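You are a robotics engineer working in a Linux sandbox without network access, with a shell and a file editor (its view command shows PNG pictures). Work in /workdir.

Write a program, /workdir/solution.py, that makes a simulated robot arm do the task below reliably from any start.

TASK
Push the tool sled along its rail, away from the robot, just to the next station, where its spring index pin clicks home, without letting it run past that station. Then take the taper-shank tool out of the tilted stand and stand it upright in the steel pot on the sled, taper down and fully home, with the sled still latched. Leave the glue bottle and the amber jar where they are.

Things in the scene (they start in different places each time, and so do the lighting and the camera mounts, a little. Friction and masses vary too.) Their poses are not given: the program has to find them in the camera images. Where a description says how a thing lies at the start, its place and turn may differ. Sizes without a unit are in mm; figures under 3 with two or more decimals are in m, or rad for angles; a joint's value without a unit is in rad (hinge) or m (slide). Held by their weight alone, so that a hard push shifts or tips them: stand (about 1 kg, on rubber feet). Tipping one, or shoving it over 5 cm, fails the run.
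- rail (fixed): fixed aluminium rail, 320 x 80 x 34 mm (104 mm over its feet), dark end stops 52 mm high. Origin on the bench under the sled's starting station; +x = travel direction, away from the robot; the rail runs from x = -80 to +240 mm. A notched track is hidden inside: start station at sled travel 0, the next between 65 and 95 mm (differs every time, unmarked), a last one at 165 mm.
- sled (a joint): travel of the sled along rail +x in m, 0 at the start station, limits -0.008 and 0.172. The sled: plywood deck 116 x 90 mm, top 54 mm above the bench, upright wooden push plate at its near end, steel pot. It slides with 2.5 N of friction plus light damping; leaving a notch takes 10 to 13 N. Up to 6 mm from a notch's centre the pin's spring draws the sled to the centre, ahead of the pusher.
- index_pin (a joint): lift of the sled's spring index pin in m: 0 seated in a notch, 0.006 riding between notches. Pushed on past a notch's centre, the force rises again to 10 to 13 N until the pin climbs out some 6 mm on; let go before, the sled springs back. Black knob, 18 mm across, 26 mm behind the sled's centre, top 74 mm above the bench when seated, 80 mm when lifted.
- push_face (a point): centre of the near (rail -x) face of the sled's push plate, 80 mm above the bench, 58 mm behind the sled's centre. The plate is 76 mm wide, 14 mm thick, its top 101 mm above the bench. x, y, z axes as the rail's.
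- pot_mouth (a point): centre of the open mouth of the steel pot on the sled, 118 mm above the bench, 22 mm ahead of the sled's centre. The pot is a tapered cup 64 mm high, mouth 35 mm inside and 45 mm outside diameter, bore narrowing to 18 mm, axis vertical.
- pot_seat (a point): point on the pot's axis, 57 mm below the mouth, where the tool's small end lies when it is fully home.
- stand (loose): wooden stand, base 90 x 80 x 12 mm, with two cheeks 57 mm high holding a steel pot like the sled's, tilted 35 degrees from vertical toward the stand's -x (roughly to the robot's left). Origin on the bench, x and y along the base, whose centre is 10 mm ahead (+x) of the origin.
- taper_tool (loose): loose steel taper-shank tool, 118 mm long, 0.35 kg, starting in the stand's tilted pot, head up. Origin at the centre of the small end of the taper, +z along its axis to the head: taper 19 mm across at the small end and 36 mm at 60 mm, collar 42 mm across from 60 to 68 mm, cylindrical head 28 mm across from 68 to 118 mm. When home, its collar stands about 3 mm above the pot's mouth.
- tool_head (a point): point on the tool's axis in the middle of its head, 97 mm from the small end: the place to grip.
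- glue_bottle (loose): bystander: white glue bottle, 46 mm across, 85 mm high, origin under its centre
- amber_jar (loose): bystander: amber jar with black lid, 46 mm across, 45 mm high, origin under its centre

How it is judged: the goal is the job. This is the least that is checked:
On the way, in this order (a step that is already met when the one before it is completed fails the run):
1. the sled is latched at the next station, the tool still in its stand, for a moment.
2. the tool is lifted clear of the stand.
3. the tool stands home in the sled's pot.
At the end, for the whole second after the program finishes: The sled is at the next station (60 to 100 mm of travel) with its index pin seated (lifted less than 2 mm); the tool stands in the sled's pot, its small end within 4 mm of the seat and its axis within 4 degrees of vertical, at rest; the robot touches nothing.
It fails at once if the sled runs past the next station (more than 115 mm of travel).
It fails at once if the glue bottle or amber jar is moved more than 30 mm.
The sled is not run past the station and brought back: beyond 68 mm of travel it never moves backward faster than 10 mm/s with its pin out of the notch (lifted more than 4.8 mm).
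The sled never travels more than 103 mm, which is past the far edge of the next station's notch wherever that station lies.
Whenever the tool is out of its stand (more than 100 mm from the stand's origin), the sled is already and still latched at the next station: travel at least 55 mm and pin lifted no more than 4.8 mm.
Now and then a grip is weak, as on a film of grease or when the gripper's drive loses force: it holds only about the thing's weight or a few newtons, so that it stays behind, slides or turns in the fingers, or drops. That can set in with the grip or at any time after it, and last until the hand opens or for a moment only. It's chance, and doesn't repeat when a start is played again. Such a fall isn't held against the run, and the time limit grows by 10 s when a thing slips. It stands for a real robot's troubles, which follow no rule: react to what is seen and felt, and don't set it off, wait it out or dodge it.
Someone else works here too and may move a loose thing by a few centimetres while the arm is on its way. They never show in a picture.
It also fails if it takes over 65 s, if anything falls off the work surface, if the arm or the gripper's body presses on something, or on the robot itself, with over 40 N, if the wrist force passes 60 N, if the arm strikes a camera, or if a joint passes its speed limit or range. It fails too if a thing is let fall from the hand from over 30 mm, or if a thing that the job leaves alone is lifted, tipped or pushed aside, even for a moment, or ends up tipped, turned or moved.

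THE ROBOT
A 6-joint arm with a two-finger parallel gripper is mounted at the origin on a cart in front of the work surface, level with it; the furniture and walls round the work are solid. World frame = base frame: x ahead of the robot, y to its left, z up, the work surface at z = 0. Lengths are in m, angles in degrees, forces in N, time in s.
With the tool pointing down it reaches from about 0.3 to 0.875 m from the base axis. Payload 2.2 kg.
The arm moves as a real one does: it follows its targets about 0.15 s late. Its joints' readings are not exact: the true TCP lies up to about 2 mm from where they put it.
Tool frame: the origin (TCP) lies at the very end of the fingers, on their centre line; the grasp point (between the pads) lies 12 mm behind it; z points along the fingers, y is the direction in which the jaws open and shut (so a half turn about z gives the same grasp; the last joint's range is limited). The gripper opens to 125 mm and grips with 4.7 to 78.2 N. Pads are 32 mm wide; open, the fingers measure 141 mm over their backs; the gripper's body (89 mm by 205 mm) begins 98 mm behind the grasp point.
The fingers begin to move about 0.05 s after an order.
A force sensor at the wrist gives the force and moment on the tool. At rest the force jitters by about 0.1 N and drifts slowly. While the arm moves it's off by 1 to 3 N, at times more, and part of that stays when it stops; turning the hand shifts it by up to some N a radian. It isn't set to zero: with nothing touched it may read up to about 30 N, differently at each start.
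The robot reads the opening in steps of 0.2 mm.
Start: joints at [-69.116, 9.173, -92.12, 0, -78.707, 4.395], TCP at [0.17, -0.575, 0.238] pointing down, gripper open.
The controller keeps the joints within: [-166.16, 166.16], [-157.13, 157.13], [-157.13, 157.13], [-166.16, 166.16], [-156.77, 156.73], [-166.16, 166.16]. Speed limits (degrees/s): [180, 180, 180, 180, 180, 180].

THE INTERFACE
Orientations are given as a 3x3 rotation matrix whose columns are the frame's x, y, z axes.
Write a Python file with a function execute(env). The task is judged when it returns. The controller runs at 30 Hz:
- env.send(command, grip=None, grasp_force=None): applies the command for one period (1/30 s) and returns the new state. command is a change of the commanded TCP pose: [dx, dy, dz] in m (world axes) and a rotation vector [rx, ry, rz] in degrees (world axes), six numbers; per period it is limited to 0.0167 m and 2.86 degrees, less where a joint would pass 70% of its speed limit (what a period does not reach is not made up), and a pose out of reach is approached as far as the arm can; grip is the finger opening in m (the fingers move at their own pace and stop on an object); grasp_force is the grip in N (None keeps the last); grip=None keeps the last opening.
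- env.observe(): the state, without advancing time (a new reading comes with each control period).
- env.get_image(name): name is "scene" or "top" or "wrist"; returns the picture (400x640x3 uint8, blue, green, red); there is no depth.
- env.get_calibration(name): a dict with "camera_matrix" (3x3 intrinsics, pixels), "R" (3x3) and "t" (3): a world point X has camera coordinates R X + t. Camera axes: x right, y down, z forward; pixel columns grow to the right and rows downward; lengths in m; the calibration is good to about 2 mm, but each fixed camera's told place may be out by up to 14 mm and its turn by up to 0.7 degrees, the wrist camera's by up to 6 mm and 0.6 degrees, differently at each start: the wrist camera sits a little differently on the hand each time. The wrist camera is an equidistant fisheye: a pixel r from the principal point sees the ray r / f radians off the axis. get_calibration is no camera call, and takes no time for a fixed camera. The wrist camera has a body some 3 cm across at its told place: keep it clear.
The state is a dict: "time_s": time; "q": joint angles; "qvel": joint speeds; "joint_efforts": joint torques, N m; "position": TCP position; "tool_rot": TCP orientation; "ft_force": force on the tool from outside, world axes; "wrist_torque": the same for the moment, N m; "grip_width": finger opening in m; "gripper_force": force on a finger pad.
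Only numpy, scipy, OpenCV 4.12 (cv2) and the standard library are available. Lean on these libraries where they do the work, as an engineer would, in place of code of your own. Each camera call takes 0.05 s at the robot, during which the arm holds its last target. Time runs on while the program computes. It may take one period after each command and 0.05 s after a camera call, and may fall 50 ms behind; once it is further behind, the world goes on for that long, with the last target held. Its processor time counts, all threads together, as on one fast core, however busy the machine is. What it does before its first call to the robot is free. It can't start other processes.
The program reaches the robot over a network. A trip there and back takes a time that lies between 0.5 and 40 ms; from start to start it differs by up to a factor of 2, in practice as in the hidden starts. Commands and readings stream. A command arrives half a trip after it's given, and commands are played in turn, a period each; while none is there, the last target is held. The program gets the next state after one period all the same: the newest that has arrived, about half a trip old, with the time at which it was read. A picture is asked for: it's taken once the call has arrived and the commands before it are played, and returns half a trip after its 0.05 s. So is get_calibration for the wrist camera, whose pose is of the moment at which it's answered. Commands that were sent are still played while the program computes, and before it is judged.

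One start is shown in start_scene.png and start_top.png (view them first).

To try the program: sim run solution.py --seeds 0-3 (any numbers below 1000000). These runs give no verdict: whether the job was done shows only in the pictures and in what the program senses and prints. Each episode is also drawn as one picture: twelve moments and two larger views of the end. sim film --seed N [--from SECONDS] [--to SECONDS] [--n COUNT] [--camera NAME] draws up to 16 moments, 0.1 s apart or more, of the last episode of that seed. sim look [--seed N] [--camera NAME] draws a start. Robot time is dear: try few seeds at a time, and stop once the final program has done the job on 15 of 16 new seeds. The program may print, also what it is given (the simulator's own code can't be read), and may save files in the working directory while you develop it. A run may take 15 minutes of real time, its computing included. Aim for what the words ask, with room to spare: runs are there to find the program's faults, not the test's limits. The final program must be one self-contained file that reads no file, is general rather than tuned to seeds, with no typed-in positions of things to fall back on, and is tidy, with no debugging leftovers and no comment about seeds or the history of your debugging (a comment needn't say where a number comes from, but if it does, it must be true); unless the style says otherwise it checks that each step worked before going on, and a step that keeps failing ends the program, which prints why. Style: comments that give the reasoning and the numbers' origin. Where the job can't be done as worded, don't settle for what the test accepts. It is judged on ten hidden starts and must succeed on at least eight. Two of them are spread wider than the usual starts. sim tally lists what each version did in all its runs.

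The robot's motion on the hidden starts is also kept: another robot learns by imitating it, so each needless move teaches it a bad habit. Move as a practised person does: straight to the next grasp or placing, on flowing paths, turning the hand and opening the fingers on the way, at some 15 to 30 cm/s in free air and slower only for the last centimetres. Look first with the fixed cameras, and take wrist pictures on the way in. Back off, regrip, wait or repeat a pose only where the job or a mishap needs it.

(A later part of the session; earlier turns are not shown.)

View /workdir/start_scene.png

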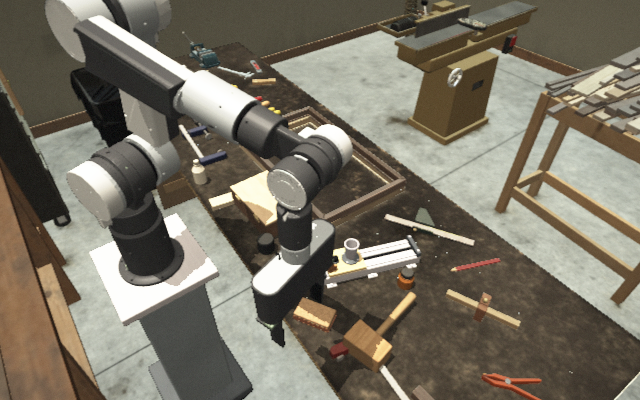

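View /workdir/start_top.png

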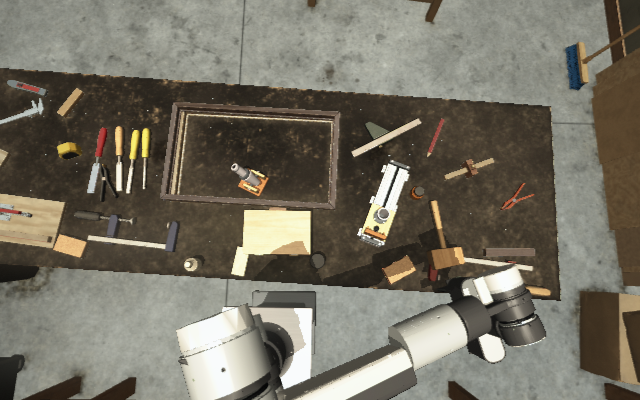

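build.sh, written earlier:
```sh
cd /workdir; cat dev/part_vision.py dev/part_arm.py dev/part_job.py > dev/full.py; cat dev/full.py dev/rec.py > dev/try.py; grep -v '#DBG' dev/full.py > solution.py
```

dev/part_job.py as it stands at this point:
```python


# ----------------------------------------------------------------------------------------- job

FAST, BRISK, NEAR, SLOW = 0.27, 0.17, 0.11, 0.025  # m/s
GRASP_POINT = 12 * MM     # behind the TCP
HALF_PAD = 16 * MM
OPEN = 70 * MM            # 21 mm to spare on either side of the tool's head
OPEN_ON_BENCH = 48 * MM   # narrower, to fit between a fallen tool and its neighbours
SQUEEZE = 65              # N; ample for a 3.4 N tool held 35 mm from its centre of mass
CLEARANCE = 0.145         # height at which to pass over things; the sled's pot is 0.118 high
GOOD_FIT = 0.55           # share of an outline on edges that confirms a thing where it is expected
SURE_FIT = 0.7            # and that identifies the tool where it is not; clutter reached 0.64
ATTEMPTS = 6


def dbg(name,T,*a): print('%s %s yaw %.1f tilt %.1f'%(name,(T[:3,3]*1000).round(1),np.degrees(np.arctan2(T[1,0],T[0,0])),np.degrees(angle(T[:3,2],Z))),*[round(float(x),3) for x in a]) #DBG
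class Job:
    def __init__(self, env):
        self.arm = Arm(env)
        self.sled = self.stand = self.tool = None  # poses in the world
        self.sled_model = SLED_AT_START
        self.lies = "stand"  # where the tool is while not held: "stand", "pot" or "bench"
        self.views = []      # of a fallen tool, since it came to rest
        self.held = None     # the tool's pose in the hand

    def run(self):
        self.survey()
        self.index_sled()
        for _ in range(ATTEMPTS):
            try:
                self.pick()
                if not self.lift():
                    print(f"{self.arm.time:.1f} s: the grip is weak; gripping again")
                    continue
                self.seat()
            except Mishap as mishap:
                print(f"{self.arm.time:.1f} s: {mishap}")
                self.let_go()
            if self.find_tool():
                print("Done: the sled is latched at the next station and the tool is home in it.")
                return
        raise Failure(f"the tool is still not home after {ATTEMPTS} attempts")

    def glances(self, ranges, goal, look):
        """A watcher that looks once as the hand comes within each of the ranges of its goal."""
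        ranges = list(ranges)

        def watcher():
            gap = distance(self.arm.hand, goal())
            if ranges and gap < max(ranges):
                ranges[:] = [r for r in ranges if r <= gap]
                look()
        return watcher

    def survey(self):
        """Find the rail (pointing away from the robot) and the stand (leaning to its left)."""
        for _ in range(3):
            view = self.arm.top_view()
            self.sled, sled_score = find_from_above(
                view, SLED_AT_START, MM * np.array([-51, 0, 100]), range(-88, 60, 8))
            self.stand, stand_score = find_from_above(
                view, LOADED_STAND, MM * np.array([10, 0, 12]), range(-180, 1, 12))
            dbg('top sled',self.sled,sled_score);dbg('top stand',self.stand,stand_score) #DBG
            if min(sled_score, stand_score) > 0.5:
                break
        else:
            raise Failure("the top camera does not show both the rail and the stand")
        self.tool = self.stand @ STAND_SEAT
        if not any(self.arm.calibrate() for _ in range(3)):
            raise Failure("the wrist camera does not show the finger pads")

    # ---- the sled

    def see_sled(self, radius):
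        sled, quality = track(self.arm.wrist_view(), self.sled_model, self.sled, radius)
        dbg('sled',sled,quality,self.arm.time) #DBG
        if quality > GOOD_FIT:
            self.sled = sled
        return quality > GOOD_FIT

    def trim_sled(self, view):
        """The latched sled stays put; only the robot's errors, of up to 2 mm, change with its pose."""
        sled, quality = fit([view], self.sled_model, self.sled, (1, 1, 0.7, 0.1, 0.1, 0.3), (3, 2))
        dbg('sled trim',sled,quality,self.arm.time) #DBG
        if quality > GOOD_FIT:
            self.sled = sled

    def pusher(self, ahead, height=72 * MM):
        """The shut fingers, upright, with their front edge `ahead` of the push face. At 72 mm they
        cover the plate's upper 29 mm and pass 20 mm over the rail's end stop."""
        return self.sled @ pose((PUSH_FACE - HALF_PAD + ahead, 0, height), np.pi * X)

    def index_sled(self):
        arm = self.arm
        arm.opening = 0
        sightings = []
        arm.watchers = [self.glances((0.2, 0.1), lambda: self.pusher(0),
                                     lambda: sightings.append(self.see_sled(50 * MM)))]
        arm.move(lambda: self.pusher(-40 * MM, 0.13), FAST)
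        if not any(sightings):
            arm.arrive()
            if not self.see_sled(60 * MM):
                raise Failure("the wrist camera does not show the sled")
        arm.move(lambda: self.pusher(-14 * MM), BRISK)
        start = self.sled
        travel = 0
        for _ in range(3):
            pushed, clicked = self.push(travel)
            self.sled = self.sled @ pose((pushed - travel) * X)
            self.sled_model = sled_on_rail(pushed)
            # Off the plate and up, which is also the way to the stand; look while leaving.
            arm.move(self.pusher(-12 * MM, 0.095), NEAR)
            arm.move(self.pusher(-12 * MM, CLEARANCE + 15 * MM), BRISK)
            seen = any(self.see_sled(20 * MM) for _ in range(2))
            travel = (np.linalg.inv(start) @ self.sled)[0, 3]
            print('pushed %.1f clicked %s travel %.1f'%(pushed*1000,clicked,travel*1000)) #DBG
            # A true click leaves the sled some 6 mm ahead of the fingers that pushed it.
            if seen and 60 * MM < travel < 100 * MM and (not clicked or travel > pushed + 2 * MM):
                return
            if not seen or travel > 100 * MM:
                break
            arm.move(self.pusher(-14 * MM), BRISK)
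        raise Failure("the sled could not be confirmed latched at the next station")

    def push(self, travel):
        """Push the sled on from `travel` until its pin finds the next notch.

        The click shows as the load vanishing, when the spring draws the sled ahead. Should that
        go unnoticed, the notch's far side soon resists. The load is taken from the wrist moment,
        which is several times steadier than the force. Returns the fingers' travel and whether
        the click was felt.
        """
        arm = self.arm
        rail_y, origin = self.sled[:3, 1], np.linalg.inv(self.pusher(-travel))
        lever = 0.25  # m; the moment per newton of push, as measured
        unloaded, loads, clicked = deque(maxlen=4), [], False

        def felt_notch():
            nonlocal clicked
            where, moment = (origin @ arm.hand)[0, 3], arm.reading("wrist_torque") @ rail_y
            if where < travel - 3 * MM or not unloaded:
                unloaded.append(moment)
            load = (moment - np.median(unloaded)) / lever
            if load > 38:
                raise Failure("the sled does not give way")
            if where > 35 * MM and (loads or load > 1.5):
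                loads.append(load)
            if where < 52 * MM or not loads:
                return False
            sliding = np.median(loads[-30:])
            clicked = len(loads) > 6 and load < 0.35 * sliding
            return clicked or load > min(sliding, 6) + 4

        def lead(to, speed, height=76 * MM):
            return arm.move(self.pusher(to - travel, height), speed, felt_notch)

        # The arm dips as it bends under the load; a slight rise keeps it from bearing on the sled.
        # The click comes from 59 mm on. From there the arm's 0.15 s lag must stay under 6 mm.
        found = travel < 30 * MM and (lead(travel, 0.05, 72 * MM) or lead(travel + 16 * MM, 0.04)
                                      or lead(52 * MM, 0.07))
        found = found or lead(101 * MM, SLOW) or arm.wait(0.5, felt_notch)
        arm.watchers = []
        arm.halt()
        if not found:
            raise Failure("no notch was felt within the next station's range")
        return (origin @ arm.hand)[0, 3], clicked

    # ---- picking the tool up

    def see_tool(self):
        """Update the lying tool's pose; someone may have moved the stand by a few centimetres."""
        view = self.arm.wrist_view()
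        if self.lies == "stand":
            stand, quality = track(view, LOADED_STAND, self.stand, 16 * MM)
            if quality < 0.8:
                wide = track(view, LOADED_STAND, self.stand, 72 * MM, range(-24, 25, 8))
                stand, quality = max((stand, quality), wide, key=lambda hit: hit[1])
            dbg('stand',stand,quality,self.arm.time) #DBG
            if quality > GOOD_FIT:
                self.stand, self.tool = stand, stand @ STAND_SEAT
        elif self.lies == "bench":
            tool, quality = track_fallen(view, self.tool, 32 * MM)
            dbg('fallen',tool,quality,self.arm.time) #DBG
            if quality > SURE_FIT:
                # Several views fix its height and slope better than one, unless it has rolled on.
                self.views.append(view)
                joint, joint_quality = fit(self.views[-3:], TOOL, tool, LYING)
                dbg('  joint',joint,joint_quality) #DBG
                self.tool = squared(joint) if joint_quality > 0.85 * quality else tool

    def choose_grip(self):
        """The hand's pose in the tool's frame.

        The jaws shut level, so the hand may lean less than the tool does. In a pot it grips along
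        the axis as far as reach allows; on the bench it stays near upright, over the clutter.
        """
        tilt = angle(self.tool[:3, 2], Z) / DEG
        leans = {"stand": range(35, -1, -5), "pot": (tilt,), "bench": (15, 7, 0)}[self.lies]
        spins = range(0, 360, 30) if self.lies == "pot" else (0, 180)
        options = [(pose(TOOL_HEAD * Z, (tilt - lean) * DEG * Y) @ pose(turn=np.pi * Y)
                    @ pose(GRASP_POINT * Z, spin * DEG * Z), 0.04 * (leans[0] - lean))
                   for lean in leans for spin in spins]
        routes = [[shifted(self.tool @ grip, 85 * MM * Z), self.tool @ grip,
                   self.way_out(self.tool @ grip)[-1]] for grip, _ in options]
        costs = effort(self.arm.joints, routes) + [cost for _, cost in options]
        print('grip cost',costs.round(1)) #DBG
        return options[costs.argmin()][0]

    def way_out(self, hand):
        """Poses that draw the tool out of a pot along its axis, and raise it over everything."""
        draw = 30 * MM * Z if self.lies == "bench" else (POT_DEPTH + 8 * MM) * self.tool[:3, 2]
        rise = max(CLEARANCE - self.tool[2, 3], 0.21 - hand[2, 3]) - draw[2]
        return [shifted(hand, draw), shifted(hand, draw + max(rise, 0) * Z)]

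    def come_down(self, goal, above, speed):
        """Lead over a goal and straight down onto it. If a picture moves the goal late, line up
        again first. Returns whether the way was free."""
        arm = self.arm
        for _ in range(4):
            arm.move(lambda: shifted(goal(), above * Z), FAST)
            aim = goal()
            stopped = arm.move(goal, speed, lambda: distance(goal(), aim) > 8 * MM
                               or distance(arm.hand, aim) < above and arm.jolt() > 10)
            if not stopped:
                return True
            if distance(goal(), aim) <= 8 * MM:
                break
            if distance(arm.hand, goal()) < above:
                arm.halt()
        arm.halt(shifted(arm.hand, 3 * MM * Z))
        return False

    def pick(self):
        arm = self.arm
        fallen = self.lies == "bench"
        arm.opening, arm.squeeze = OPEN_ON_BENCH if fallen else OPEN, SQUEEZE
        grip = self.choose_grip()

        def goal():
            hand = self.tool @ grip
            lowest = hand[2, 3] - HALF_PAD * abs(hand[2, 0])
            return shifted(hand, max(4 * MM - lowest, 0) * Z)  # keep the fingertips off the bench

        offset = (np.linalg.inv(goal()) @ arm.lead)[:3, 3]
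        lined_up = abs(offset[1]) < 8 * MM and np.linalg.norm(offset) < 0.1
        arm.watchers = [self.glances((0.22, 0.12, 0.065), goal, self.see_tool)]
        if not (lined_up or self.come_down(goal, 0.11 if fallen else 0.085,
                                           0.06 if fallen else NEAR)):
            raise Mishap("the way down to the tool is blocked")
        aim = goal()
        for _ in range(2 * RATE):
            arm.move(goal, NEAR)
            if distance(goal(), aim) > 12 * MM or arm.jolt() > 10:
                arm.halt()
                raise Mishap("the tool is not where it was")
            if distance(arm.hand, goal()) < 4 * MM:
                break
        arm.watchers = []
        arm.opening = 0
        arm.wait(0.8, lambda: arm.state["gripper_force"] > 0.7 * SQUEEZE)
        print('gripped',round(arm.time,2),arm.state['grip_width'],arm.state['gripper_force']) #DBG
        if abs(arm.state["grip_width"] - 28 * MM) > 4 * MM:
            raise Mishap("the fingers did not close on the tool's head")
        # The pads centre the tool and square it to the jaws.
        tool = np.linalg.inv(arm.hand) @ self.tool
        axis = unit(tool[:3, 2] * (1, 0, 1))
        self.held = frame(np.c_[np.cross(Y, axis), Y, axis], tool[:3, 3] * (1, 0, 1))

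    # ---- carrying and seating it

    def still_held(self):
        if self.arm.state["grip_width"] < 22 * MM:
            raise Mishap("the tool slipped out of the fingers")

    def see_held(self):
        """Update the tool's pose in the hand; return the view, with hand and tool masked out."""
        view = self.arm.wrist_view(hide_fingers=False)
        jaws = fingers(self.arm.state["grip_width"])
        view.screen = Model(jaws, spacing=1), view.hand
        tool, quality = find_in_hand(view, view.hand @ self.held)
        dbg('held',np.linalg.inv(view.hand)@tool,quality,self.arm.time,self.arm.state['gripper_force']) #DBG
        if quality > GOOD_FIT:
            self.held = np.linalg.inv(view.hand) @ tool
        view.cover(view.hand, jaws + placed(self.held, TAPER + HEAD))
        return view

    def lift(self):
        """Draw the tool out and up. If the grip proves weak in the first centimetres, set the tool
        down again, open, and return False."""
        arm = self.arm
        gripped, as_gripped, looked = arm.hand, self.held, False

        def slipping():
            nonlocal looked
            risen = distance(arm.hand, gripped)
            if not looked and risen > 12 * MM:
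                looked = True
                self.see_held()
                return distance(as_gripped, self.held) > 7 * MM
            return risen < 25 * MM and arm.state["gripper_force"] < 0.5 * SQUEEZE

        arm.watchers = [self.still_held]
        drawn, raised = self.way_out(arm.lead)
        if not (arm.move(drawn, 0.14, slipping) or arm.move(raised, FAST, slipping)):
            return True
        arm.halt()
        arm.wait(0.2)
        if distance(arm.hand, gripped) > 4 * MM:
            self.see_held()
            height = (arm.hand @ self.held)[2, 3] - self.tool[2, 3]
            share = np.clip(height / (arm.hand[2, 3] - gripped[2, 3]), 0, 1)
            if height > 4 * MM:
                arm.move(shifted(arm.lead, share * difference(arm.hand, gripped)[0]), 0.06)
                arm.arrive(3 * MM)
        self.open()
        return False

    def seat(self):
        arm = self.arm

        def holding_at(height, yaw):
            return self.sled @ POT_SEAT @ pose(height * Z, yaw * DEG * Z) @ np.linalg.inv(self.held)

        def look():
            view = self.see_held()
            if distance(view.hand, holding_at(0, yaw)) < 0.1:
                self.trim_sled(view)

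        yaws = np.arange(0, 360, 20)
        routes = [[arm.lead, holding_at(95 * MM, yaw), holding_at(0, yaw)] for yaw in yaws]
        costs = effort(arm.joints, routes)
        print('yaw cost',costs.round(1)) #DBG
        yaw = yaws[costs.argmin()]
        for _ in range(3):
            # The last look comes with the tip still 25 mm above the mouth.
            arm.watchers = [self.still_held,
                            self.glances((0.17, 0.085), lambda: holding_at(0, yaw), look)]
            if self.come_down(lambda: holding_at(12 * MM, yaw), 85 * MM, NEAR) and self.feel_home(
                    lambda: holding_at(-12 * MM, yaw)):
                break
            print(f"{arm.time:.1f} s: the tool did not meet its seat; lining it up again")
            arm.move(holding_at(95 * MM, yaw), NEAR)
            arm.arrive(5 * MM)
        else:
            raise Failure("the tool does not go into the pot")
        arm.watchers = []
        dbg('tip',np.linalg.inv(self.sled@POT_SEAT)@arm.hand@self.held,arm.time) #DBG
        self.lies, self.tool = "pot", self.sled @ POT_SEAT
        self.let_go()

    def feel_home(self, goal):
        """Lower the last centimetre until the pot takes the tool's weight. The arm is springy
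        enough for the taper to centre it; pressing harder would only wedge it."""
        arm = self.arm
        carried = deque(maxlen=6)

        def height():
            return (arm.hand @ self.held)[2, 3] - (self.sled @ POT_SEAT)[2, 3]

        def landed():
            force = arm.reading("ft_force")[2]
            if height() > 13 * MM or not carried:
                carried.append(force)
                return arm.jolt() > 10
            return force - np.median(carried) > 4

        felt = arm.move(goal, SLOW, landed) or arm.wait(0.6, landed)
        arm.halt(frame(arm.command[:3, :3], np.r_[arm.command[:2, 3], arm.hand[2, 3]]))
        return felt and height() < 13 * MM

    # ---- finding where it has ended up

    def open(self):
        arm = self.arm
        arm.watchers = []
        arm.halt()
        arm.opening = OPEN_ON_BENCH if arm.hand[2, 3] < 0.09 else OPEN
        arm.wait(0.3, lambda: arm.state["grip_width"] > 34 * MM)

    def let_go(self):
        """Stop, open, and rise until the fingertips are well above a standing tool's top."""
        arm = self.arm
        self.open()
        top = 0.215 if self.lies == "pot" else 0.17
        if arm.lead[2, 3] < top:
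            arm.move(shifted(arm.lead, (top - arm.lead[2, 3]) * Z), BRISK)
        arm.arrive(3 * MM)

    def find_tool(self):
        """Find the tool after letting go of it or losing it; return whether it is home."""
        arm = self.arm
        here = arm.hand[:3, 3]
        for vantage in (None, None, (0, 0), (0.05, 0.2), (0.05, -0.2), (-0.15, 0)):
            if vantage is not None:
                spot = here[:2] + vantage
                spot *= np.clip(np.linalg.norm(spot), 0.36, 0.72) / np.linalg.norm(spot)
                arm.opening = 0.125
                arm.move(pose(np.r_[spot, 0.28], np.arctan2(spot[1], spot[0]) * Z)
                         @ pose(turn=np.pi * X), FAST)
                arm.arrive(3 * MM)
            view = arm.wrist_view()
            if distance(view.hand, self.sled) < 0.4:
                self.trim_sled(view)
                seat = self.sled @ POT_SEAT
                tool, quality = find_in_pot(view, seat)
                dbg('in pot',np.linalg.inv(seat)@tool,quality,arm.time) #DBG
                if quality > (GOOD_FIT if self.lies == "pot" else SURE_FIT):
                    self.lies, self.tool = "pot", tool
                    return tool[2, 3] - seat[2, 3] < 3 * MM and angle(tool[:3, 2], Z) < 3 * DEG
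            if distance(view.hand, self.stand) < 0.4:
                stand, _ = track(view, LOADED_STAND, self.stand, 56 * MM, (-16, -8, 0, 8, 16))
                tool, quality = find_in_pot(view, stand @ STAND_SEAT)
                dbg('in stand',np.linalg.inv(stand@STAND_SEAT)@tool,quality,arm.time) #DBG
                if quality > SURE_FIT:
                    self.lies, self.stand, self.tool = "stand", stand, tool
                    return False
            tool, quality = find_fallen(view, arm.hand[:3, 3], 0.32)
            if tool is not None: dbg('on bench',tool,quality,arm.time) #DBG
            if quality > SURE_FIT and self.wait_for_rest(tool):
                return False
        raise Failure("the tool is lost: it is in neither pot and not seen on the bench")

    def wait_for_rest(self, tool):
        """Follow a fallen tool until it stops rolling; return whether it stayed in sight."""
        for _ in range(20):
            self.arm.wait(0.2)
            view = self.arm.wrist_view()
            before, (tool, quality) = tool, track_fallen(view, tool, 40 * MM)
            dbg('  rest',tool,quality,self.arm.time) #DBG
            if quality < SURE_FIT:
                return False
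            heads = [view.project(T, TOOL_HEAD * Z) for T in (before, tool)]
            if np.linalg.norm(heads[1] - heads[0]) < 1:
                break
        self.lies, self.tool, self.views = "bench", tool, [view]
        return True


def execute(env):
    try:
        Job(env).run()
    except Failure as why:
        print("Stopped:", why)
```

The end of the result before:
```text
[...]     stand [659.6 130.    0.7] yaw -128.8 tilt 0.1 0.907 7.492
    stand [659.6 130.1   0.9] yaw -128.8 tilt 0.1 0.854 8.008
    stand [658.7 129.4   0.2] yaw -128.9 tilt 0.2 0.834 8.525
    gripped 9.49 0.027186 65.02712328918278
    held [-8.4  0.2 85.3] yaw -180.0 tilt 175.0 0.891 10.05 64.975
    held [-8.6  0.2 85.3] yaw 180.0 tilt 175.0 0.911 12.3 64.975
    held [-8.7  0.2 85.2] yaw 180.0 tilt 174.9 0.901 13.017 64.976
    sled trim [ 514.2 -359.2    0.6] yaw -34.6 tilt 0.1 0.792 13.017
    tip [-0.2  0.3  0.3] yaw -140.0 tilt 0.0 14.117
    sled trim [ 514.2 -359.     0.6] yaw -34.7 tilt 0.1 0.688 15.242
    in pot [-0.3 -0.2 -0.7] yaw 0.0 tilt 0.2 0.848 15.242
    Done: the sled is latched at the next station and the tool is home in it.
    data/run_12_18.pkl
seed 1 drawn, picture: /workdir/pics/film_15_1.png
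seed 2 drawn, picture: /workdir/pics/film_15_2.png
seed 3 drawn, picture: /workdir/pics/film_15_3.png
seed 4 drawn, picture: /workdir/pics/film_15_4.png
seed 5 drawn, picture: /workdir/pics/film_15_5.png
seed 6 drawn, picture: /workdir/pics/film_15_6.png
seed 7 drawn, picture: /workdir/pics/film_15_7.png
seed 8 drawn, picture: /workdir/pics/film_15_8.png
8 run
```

```bash
cd /workdir; python3 dev/plot.py 10; sim film --seed 6 --from 4.5 --to 16 --n 16 --camera wrist
```

View /workdir/dev/m.png

View /workdir/pics/film_15_6.png

```text
picture: /workdir/pics/part_0_6.png
```

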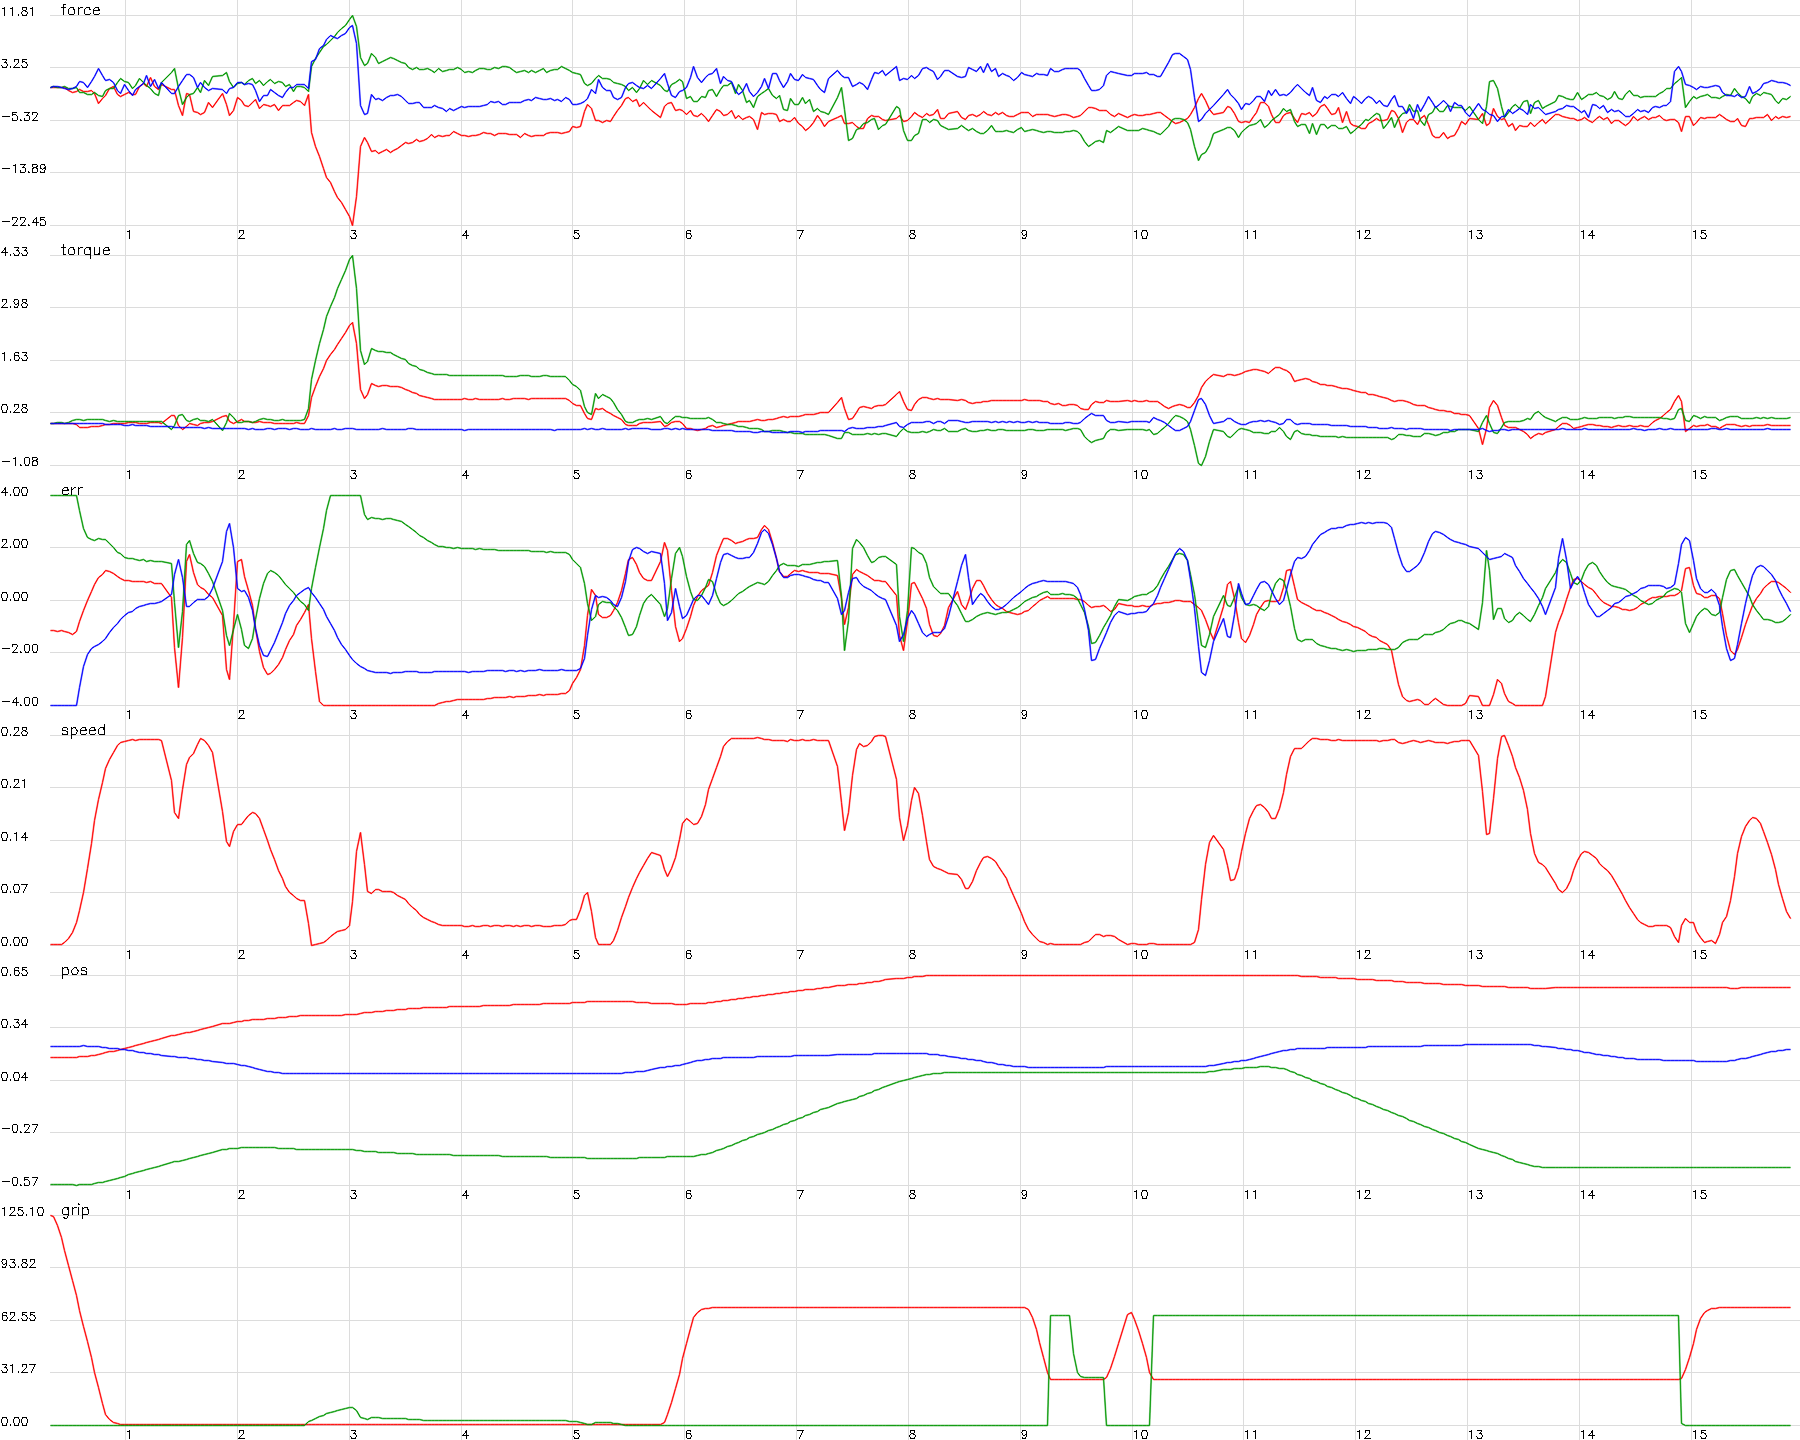

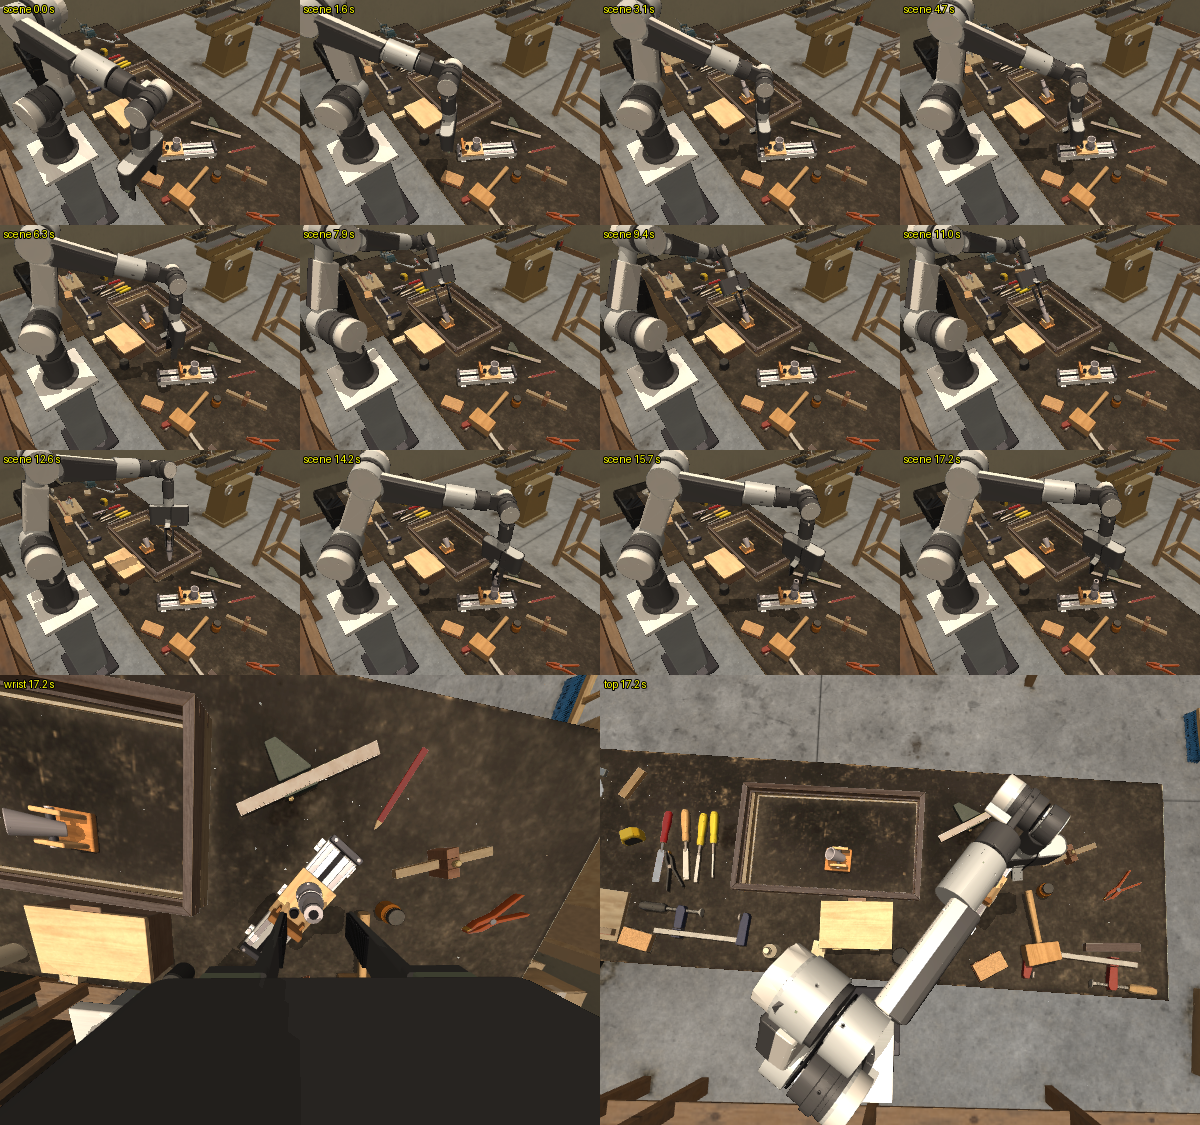

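```bash
cd /workdir; python3 - <<'E'
s=open('dev/part_job.py').read()
s=s.replace('''arm.state["gripper_force"] < 0.5 * SQUEEZE''','''arm.state["gripper_force"] < 0.7 * SQUEEZE''')
s=s.replace('''arm.state["gripper_force"] > 0.7 * SQUEEZE''','''arm.state["gripper_force"] > 0.8 * SQUEEZE''')
s=s.replace('''            # A true click leaves the sled some 6 mm ahead of the fingers that pushed it.
            if seen and 60 * MM < travel < 100 * MM and (not clicked or travel > pushed + 2 * MM):
                return
            if not seen or travel > 100 * MM:
                break
''','''            if not seen or travel > 100 * MM:
                break
            if travel > 61 * MM:  # The notch that was felt lies where the next station can.
                return
''')
s=s.replace("pushed, clicked = self.push(travel)","pushed = self.push(travel)").replace("'pushed %.1f clicked %s travel %.1f'%(pushed*1000,clicked,travel*1000)","'pushed %.1f travel %.1f'%(pushed*1000,travel*1000)")
s=s.replace('''Returns the fingers' travel and whether
        the click was felt.''','''Returns how far the fingers got.''').replace("unloaded, loads, clicked = deque(maxlen=4), [], False","unloaded, loads = deque(maxlen=4), []").replace("            nonlocal clicked\n","").replace("[0, 3], clicked","[0, 3]")
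s=s.replace("            return clicked or load","            if clicked or load > min(sliding, 6) + 4: print('click',clicked,np.round(loads[-8:],1)) #DBG\n            return clicked or load")
s=s.replace("if distance(arm.hand, goal()) < 4 * MM:","if distance(arm.hand, goal()) < 4 * MM and distance(arm.command, goal()) < 1 * MM:")
open('dev/part_job.py','w').write(s)
E
cat > dev/inj.py <<'E'

_send=_Rec.send
def _inj(s,c,g=None,f=None):
    import json
    if not hasattr(s,'rng'):
        s.cfg=json.load(open('dev/inj.json'));s.rng=np.random.default_rng(int(abs(s.cal['top'][0]['t'][0])*1e6)+s.cfg['salt']);s.t0=None
        s.delay=s.rng.uniform(*s.cfg['delay']);s.dur=s.rng.uniform(*s.cfg['dur']);print('INJ',s.cfg['mode'],round(s.delay,2),round(s.dur,2))
    st=s.env.observe()
    if s.t0 is None and st['gripper_force']>50 and st['grip_width']>.02: s.t0=st['time_s']+s.delay
    if s.t0 is not None and s.t0<st['time_s']<s.t0+s.dur and g==0:
        if s.cfg['mode']=='drop': g=.031
        else: f=4.7
    return _send(s,c,g,f)
_Rec.send=_inj
E
echo 'cat dev/try.py dev/inj.py > dev/try_inject.py' >> dev/build.sh; sh dev/build.sh
echo '{"mode":"drop","delay":[0.9,3.6],"dur":[0.2,0.2],"salt":0}' > dev/inj.json
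sim run dev/try_inject.py --seeds 10-15 | grep -v -e 'cost' -e '^     \[' -e 'top s' -e '^    cal' -e '^    sled \['
```

```text
seed 10: ran (22.93 s, 0.78 s of it while the program computed)
  peaks (forces smoothed over 0.04 s; joint_speed as a share of its limit): {'wrist_N': 22.81, 'joint_speed': 0.44}
  printed:
    INJ drop 2.41 0.2
    click True [5.3 5.2 4.9 4.3 4.2 3.8 1.9 1. ]
    pushed 77.0 travel 80.6
    stand [443.5 245.6   0.1] yaw -97.4 tilt 0.0 0.953 7.35
    stand [443.3 245.2   0.3] yaw -97.3 tilt 0.1 0.874 7.833
    stand [442.7 245.6  -0.1] yaw -97.1 tilt 0.1 0.805 8.392
    gripped 9.29 0.026989 65.04154804162681
    held [-0.1  0.  85.5] yaw -180.0 tilt 179.8 0.856 9.842 64.99
    12.0 s: the tool slipped out of the fingers
    sled trim [ 545.3 -372.6    0.8] yaw -17.7 tilt 0.0 0.731 12.425
    in pot [ 0.   0.4 -0.4] yaw -0.0 tilt 1.0 0.0 12.425
    on bench [ 539.1 -103.2   27.6] yaw -17.4 tilt 94.0 0.979 12.425
      rest [ 538.6 -102.7   22. ] yaw -17.4 tilt 90.4 0.993 13.117
    fallen [ 538.1 -103.1   22.9] yaw -17.1 tilt 90.2 0.931 13.7
      joint [ 538.4 -102.8   23.3] yaw -17.1 tilt 90.4 0.95
    fallen [ 538.1 -102.3   20.4] yaw 162.5 tilt 89.9 0.92 14.192
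      joint [ 538.4 -102.7   21.6] yaw -17.3 tilt 90.0 0.927
    fallen [ 537.  -102.7   21.3] yaw -17.2 tilt 90.0 0.921 15.075
      joint [ 538.3 -102.9   21.8] yaw 162.7 tilt 89.5 0.88
    gripped 16.27 0.027382999999999998 61.59054636955261
    held [-93.9   0.   12.7] yaw -180.0 tilt 104.8 0.776 16.825 64.942
    held [-94.    0.   12.7] yaw -180.0 tilt 104.8 0.824 18.5 64.94
    held [-94.2  -0.   12.5] yaw -180.0 tilt 105.0 0.871 19.65 55.171
    sled trim [ 545.3 -372.6    0.8] yaw -17.7 tilt 0.0 0.0 19.65
    tip [-0.3  0.4  7.5] yaw 60.0 tilt 0.1 20.617
    sled trim [ 545.3 -372.6    0.8] yaw -17.7 tilt 0.0 0.0 21.633
    in pot [ 0.   0.2 -0.5] yaw 0.0 tilt 1.0 1.0 21.633
    Done: the sled is latched at the next station and the tool is home in it.
    data/run_13_857.pkl
seed 11: ran (22.81 s, 1.32 s of it while the program computed)
  peaks (forces smoothed over 0.04 s; joint_speed as a share of its limit): {'wrist_N': 23.61, 'joint_speed': 0.46}
  printed:
    INJ drop 1.33 0.2
    click True [5.4 5.4 5.3 5.1 4.6 4.5 3.7 1.9]
    pushed 63.8 travel 69.1
    stand [648.4 189.4   0.1] yaw -104.7 tilt 0.1 0.64 7.508
    stand [650.2 194.1   0.6] yaw -104.5 tilt 0.1 0.702 8.033
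    stand [649.3 188.9   0.2] yaw -104.8 tilt 0.2 0.847 8.583
    gripped 9.52 0.027186 65.01268967986107
    held [-0.3  0.1 86. ] yaw -180.0 tilt 179.9 0.848 10.067 64.96
    11.2 s: the tool slipped out of the fingers
    in stand [ 0.5  0.1 -0.5] yaw 0.0 tilt 0.9 0.0 11.558
    on bench [743.  168.8  89.6] yaw -12.7 tilt 89.3 0.584 11.558
    in stand [ 0.5 -0.1 -0.5] yaw 0.0 tilt 0.8 0.0 12.0
    on bench [663.   18.   20.3] yaw -146.8 tilt 85.6 0.873 12.0
      rest [673.2  -2.7  11.5] yaw -152.6 tilt 80.0 0.913 12.675
      rest [674.3  -3.9   8.9] yaw -151.7 tilt 78.4 0.919 12.925
    fallen [674.4  -1.2  13.7] yaw -152.2 tilt 78.8 0.86 13.525
      joint [674.   -3.1  10.4] yaw -152.2 tilt 79.4 0.834
    fallen [674.7  -1.5  12.4] yaw -152.1 tilt 78.4 0.817 14.05
      joint [674.   -2.   12.1] yaw -152.1 tilt 79.0 0.834
    fallen [672.3  -2.5   9.8] yaw -152.0 tilt 78.7 0.94 14.867
      joint [674.7  -1.3  12.8] yaw -152.0 tilt 78.2 0.824
    gripped 16.12 0.027382999999999998 61.642606258392334
    held [-87.5  -0.2  35.3] yaw -180.0 tilt 116.7 0.886 16.675 64.902
    held [-80.4   0.1  49.7] yaw -180.0 tilt 124.1 0.87 18.683 64.998
    held [-80.5   0.1  49.7] yaw -180.0 tilt 124.1 0.891 19.45 65.0
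    sled trim [ 517.1 -356.1    0.5] yaw -35.6 tilt 0.1 0.3 19.45
    tip [-1.   0.6  4.5] yaw -59.9 tilt 0.2 20.483
    sled trim [ 517.1 -356.1    0.5] yaw -35.6 tilt 0.1 0.349 21.508
    in pot [-0.1 -0.2 -0.5] yaw 0.0 tilt 0.7 0.974 21.508
    Done: the sled is latched at the next station and the tool is home in it.
    data/run_16_745.pkl
seed 12: ran (22.62 s, 1.17 s of it while the program computed)
  peaks (forces smoothed over 0.04 s; joint_speed as a share of its limit): {'wrist_N': 24.09, 'joint_speed': 0.42}
  printed:
    INJ drop 1.81 0.2
    click True [5.4 5.3 5.3 5.  4.3 4.3 3.5 1.8]
    pushed 69.4 travel 75.0
    stand [637.9 181.4   0. ] yaw -108.5 tilt 0.0 0.952 7.058
    stand [637.2 181.1   0.6] yaw -108.3 tilt 0.2 0.906 7.508
    stand [636.5 181.4  -0.1] yaw -108.3 tilt 0.2 0.843 8.067
    gripped 9.0 0.026989 65.0541611853987
    held [ 0.1  0.1 85.6] yaw -180.0 tilt 179.8 0.887 9.55 65.0
    11.2 s: the tool slipped out of the fingers
    sled trim [ 483.3 -354.7    0.7] yaw -37.2 tilt 0.1 0.5 11.508
    in pot [-0.  0.  0.] yaw 0.0 tilt 0.0 0.0 11.508
    in stand [ 0.  0. -0.] yaw -0.0 tilt 0.0 0.0 11.508
    on bench [ 471.6 -300.9   13.5] yaw 152.8 tilt 96.6 0.554 11.508
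    sled trim [ 483.4 -354.5    0.5] yaw -37.1 tilt 0.1 0.407 11.983
    in pot [-0.  0.  0.] yaw 0.0 tilt 0.0 0.0 11.983
    in stand [ 0. -0.  0.] yaw 0.0 tilt 0.0 0.0 11.983
    on bench [616.5  10.7  24.1] yaw 5.0 tilt 91.6 0.99 11.983
      rest [615.3  10.8  21.8] yaw 4.8 tilt 90.3 0.972 12.692
    fallen [614.6  10.4  22.3] yaw 5.1 tilt 90.5 0.939 13.35
      joint [614.8  10.7  23.1] yaw 5.0 tilt 91.1 0.935
    fallen [613.8  10.5  21.7] yaw 5.1 tilt 90.2 0.943 13.867
      joint [615.   10.7  23.1] yaw -174.9 tilt 89.6 0.954
    fallen [614.   10.9  21.4] yaw 5.0 tilt 90.0 0.946 14.742
      joint [614.6  10.7  22.5] yaw -174.9 tilt 89.9 0.934
    gripped 15.97 0.027382999999999998 60.576549768447876
    held [-93.5   0.1  13.1] yaw -180.0 tilt 104.8 0.926 16.525 64.913
    held [-93.6   0.   13. ] yaw -180.0 tilt 104.9 0.852 18.708 64.909
    held [-93.7  -0.   12.9] yaw -180.0 tilt 105.0 0.854 19.5 64.913
    sled trim [ 483.8 -354.1    0.2] yaw -37.1 tilt 0.1 0.0 19.5
    tip [-0.   0.2 11.2] yaw 80.0 tilt 0.1 20.3
    sled trim [ 483.8 -354.1    0.2] yaw -37.1 tilt 0.1 0.0 21.317
    in pot [-0.1  0.  -0.1] yaw 0.0 tilt 0.4 1.0 21.317
    Done: the sled is latched at the next station and the tool is home in it.
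    data/run_14_892.pkl
seed 13: ran (24.63 s, 1.68 s of it while the program computed)
  peaks (forces smoothed over 0.04 s; joint_speed as a share of its limit): {'wrist_N': 22.74, 'joint_speed': 0.29}
  printed:
    INJ drop 1.8 0.2
    click True [5.4 5.4 5.2 4.5 4.5 3.9 2.1 1. ]
    pushed 63.4 travel 67.3
    stand [468.6 249.    0.1] yaw -76.1 tilt 0.0 0.775 6.717
    stand [467.8 249.1   0.5] yaw -75.3 tilt 0.2 0.921 7.167
    stand [467.1 249.6  -0.2] yaw -75.2 tilt 0.2 0.818 7.758
    gripped 8.66 0.027186 65.00983826816082
    held [-0.2  0.2 85.5] yaw -180.0 tilt 179.8 0.843 9.208 64.96
    10.8 s: the tool slipped out of the fingers
    sled trim [ 529.2 -323.7    0.5] yaw -15.7 tilt 0.0 0.661 11.192
    in pot [-0.  0.  0.] yaw 0.0 tilt 0.0 0.0 11.192
    in stand [-0.  0.  0.] yaw 0.0 tilt 0.0 0.0 11.192
    on bench [ 505.6 -309.6   48.3] yaw 164.1 tilt 104.7 0.551 11.192
    sled trim [ 528.7 -323.8    0.6] yaw -15.7 tilt 0.0 0.714 11.683
    in pot [-0.  0. -0.] yaw 0.0 tilt 0.0 0.0 11.683
    in stand [-0. -0.  0.] yaw 0.0 tilt 0.0 0.0 11.683
    on bench [ 380.3 -276.9   39.3] yaw -30.7 tilt 113.8 0.626 11.683
    in stand [ 0.1 -0.2 -0.2] yaw -0.0 tilt 1.6 0.0 13.55
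    on bench [652.4 244.9   9.9] yaw 44.6 tilt 80.3 0.948 13.55
      rest [651.2 245.4   6.8] yaw 44.8 tilt 79.3 0.936 14.25
    fallen [650.6 244.7  11.3] yaw 44.6 tilt 80.4 0.948 15.167
      joint [650.9 244.9   9.1] yaw 44.6 tilt 79.8 0.933
    fallen [649.6 245.4  10.8] yaw 44.7 tilt 79.8 0.936 15.65
      joint [650.3 245.    9.4] yaw 44.7 tilt 79.8 0.875
    fallen [649.1 245.9  10.7] yaw 44.9 tilt 79.2 0.966 16.508
      joint [649.5 245.7  10.3] yaw 44.9 tilt 80.3 0.898
    gripped 17.74 0.027382999999999998 61.222511529922485
    held [87.5 -0.2 30.4] yaw 180.0 tilt 115.7 0.867 18.292 64.896
    held [87.6 -0.2 30.5] yaw 180.0 tilt 115.7 0.704 20.442 64.893
    held [87.7 -0.3 30.4] yaw 180.0 tilt 115.7 0.844 21.217 64.892
    sled trim [ 530.3 -322.4   -0.1] yaw -15.8 tilt 0.1 0.691 21.217
    tip [-0.  -0.7  3.5] yaw -100.0 tilt 0.1 22.283
    sled trim [ 530.6 -322.2   -0.2] yaw -15.9 tilt 0.1 0.634 23.333
    in pot [-0.  -0.2  1.3] yaw 0.0 tilt 0.5 0.894 23.333
    Done: the sled is latched at the next station and the tool is home in it.
    data/run_15_608.pkl
seed 14: stopped at 19.86 s: the force at the wrist passed 60 N (19.86 s, 1.14 s of it while the program computed)
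  peaks (forces smoothed over 0.04 s; joint_speed as a share of its limit): {'wrist_N': 61.08, 'joint_speed': 0.53}
  printed:
    INJ drop 3.19 0.2
    click True [5.3 5.3 5.  4.3 4.1 3.9 2.7 1.1]
    pushed 79.6 travel 84.1
    stand [428.8 210.6  -0.2] yaw -115.6 tilt 0.1 0.914 7.242
    stand [428.4 209.9   0. ] yaw -115.6 tilt 0.1 0.93 7.658
    stand [427.8 210.4  -0.2] yaw -115.7 tilt 0.2 0.867 8.25
    gripped 9.15 0.026989 65.05394923500717
    held [-0.1  0.  85.5] yaw 180.0 tilt 179.9 0.858 9.7 64.999
    held [-0.3  0.1 85.5] yaw 180.0 tilt 179.9 0.938 12.125 64.998
    12.7 s: the tool slipped out of the fingers
    sled trim [ 474.8 -344.7   -0.1] yaw -11.1 tilt 0.0 0.796 12.942
    in pot [ 0.5 -0.2 -0. ] yaw -0.0 tilt 1.2 0.0 12.942
    on bench [ 490.2 -292.5    6.1] yaw -69.0 tilt 79.9 0.959 12.942
      rest [ 512.5 -279.2   17.5] yaw -61.5 tilt 89.1 0.856 13.608
      rest [ 512.9 -279.5   18.1] yaw -61.4 tilt 89.0 0.836 13.867
    fallen [ 512.5 -280.    17.2] yaw -61.2 tilt 88.7 0.817 14.567
      joint [ 512.5 -279.7   17. ] yaw -61.3 tilt 88.6 0.849
    fallen [ 513.5 -280.8   21.8] yaw -61.5 tilt 89.9 0.864 15.125
      joint [ 513.5 -280.7   21.3] yaw -61.5 tilt 89.7 0.843
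    fallen [ 513.8 -281.    23. ] yaw 118.7 tilt 90.3 0.842 15.908
      joint [ 513.6 -280.9   22.2] yaw 118.9 tilt 90.1 0.836
    16.1 s: the way down to the tool is blocked
    sled trim [ 475.  -346.     0.1] yaw -11.2 tilt 0.0 0.813 17.292
    in pot [-0.1 -0.1  6.2] yaw 0.0 tilt 0.5 0.0 17.292
    on bench [ 513.9 -281.2   22.4] yaw 118.7 tilt 90.4 0.916 17.292
      rest [ 513.8 -281.3   22.9] yaw 118.6 tilt 90.6 0.923 17.975
    fallen [ 513.8 -281.3   22.9] yaw 118.6 tilt 90.6 0.937 18.058
      joint [ 513.8 -281.3   23.1] yaw 118.6 tilt 90.6 0.93
    fallen [ 513.9 -281.1   21.4] yaw 118.7 tilt 90.2 0.878 18.683
      joint [ 513.8 -281.2   22. ] yaw 118.7 tilt 90.3 0.907
    fallen [ 513.8 -280.7   23.3] yaw 118.7 tilt 90.8 0.872 19.5
      joint [ 513.8 -280.9   22. ] yaw 118.8 tilt 90.4 0.886
    19.7 s: the way down to the tool is blocked
    data/run_17_671.pkl
seed 15: ran (29.0 s, 2.56 s of it while the program computed)
  peaks (forces smoothed over 0.04 s; joint_speed as a share of its limit): {'wrist_N': 23.8, 'joint_speed': 0.31}
  printed:
    INJ drop 2.18 0.2
    click True [5.5 5.5 5.2 4.5 4.2 3.7 2.  1.2]
    pushed 78.2 travel 81.6
    stand [433.9 244.6  -0. ] yaw -77.4 tilt 0.0 0.465 7.325
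    stand [434.  250.5  -0.3] yaw -79.1 tilt 0.1 0.694 7.842
    stand [435.4 246.1  -0.7] yaw -79.1 tilt 0.2 0.796 8.4
    gripped 10.03 0.027186 65.02582096494734
    held [-0.2  0.1 85.4] yaw -180.0 tilt 179.8 0.857 10.583 64.973
    12.6 s: the tool slipped out of the fingers
    sled trim [ 468.9 -342.9    1.3] yaw -24.6 tilt 0.1 0.639 12.933
    in pot [ 0. -0.  0.] yaw 0.0 tilt 0.0 0.0 12.933
    on bench [ 440.4 -300.5   36.6] yaw -32.5 tilt 78.1 0.562 12.933
    sled trim [ 468.1 -343.7    1.6] yaw -24.7 tilt 0.1 0.715 13.45
    in pot [0. 0. 0.] yaw 0.0 tilt 0.0 0.0 13.45
    on bench [ 330.4 -260.9   42.2] yaw -43.3 tilt 115.7 0.552 13.45
    sled trim [ 467.5 -342.4    1.2] yaw -24.8 tilt 0.1 0.787 15.283
    in pot [-0.1  0.5 -1.3] yaw 0.0 tilt 2.1 0.0 15.283
    on bench [700.4  38.9  20.7] yaw -167.1 tilt 94.8 0.949 15.283
      rest [700.3  41.9  14.3] yaw -166.5 tilt 94.3 0.937 16.0
    fallen [697.   40.9  26.3] yaw 15.0 tilt 89.9 0.761 16.917
      joint [697.3  40.1  20.3] yaw 15.0 tilt 89.8 0.739
    fallen [697.9  41.   22.1] yaw 15.0 tilt 89.9 0.96 17.4
      joint [697.6  40.6  19.7] yaw -165.5 tilt 90.0 0.798
    fallen [697.7  40.2  21. ] yaw 14.8 tilt 89.5 0.923 18.225
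      joint [697.7  40.7  22.5] yaw 14.8 tilt 89.8 0.827
    gripped 19.46 0.027382999999999998 62.00859546661377
    held [95.5  0.4  6.7] yaw 180.0 tilt 100.6 0.852 20.008 64.972
    held [95.6  0.5  6.9] yaw -180.0 tilt 100.7 0.855 21.733 64.969
    held [95.6  0.5  7. ] yaw -180.0 tilt 100.7 0.87 22.383 64.971
    sled trim [ 467.9 -341.7    0.6] yaw -24.7 tilt 0.1 0.257 22.383
    tip [3.2 1.5 9.7] yaw -79.7 tilt 0.4 23.35
    sled trim [ 468.2 -341.6    0.8] yaw -24.6 tilt 0.1 0.301 24.367
    in pot [ 0.7  0.3 -0. ] yaw -0.0 tilt 2.2 0.0 24.367
    on bench [ 432.1 -586.1   61. ] yaw -113.7 tilt 93.1 0.51 24.367
    sled trim [ 468.3 -341.6    0.7] yaw -24.6 tilt 0.1 0.258 24.808
    in pot [0.4 0.1 0.1] yaw -0.0 tilt 1.7 0.0 24.808
    on bench [ 439.2 -579.1   58.8] yaw -115.4 tilt 92.5 0.469 24.808
    sled trim [ 469.  -340.2    1.2] yaw -24.7 tilt 0.1 0.748 27.65
    in pot [ 0.2  0.3 -0.9] yaw -0.0 tilt 0.5 0.786 27.65
    Done: the sled is latched at the next station and the tool is home in it.
    data/run_18_704.pkl
seed 10 drawn, picture: /workdir/pics/film_21_10.png
seed 11 drawn, picture: /workdir/pics/film_21_11.png
seed 12 drawn, picture: /workdir/pics/film_21_12.png
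seed 13 drawn, picture: /workdir/pics/film_21_13.png
seed 14 drawn, picture: /workdir/pics/film_21_14.png
seed 15 drawn, picture: /workdir/pics/film_21_15.png
6 run
```

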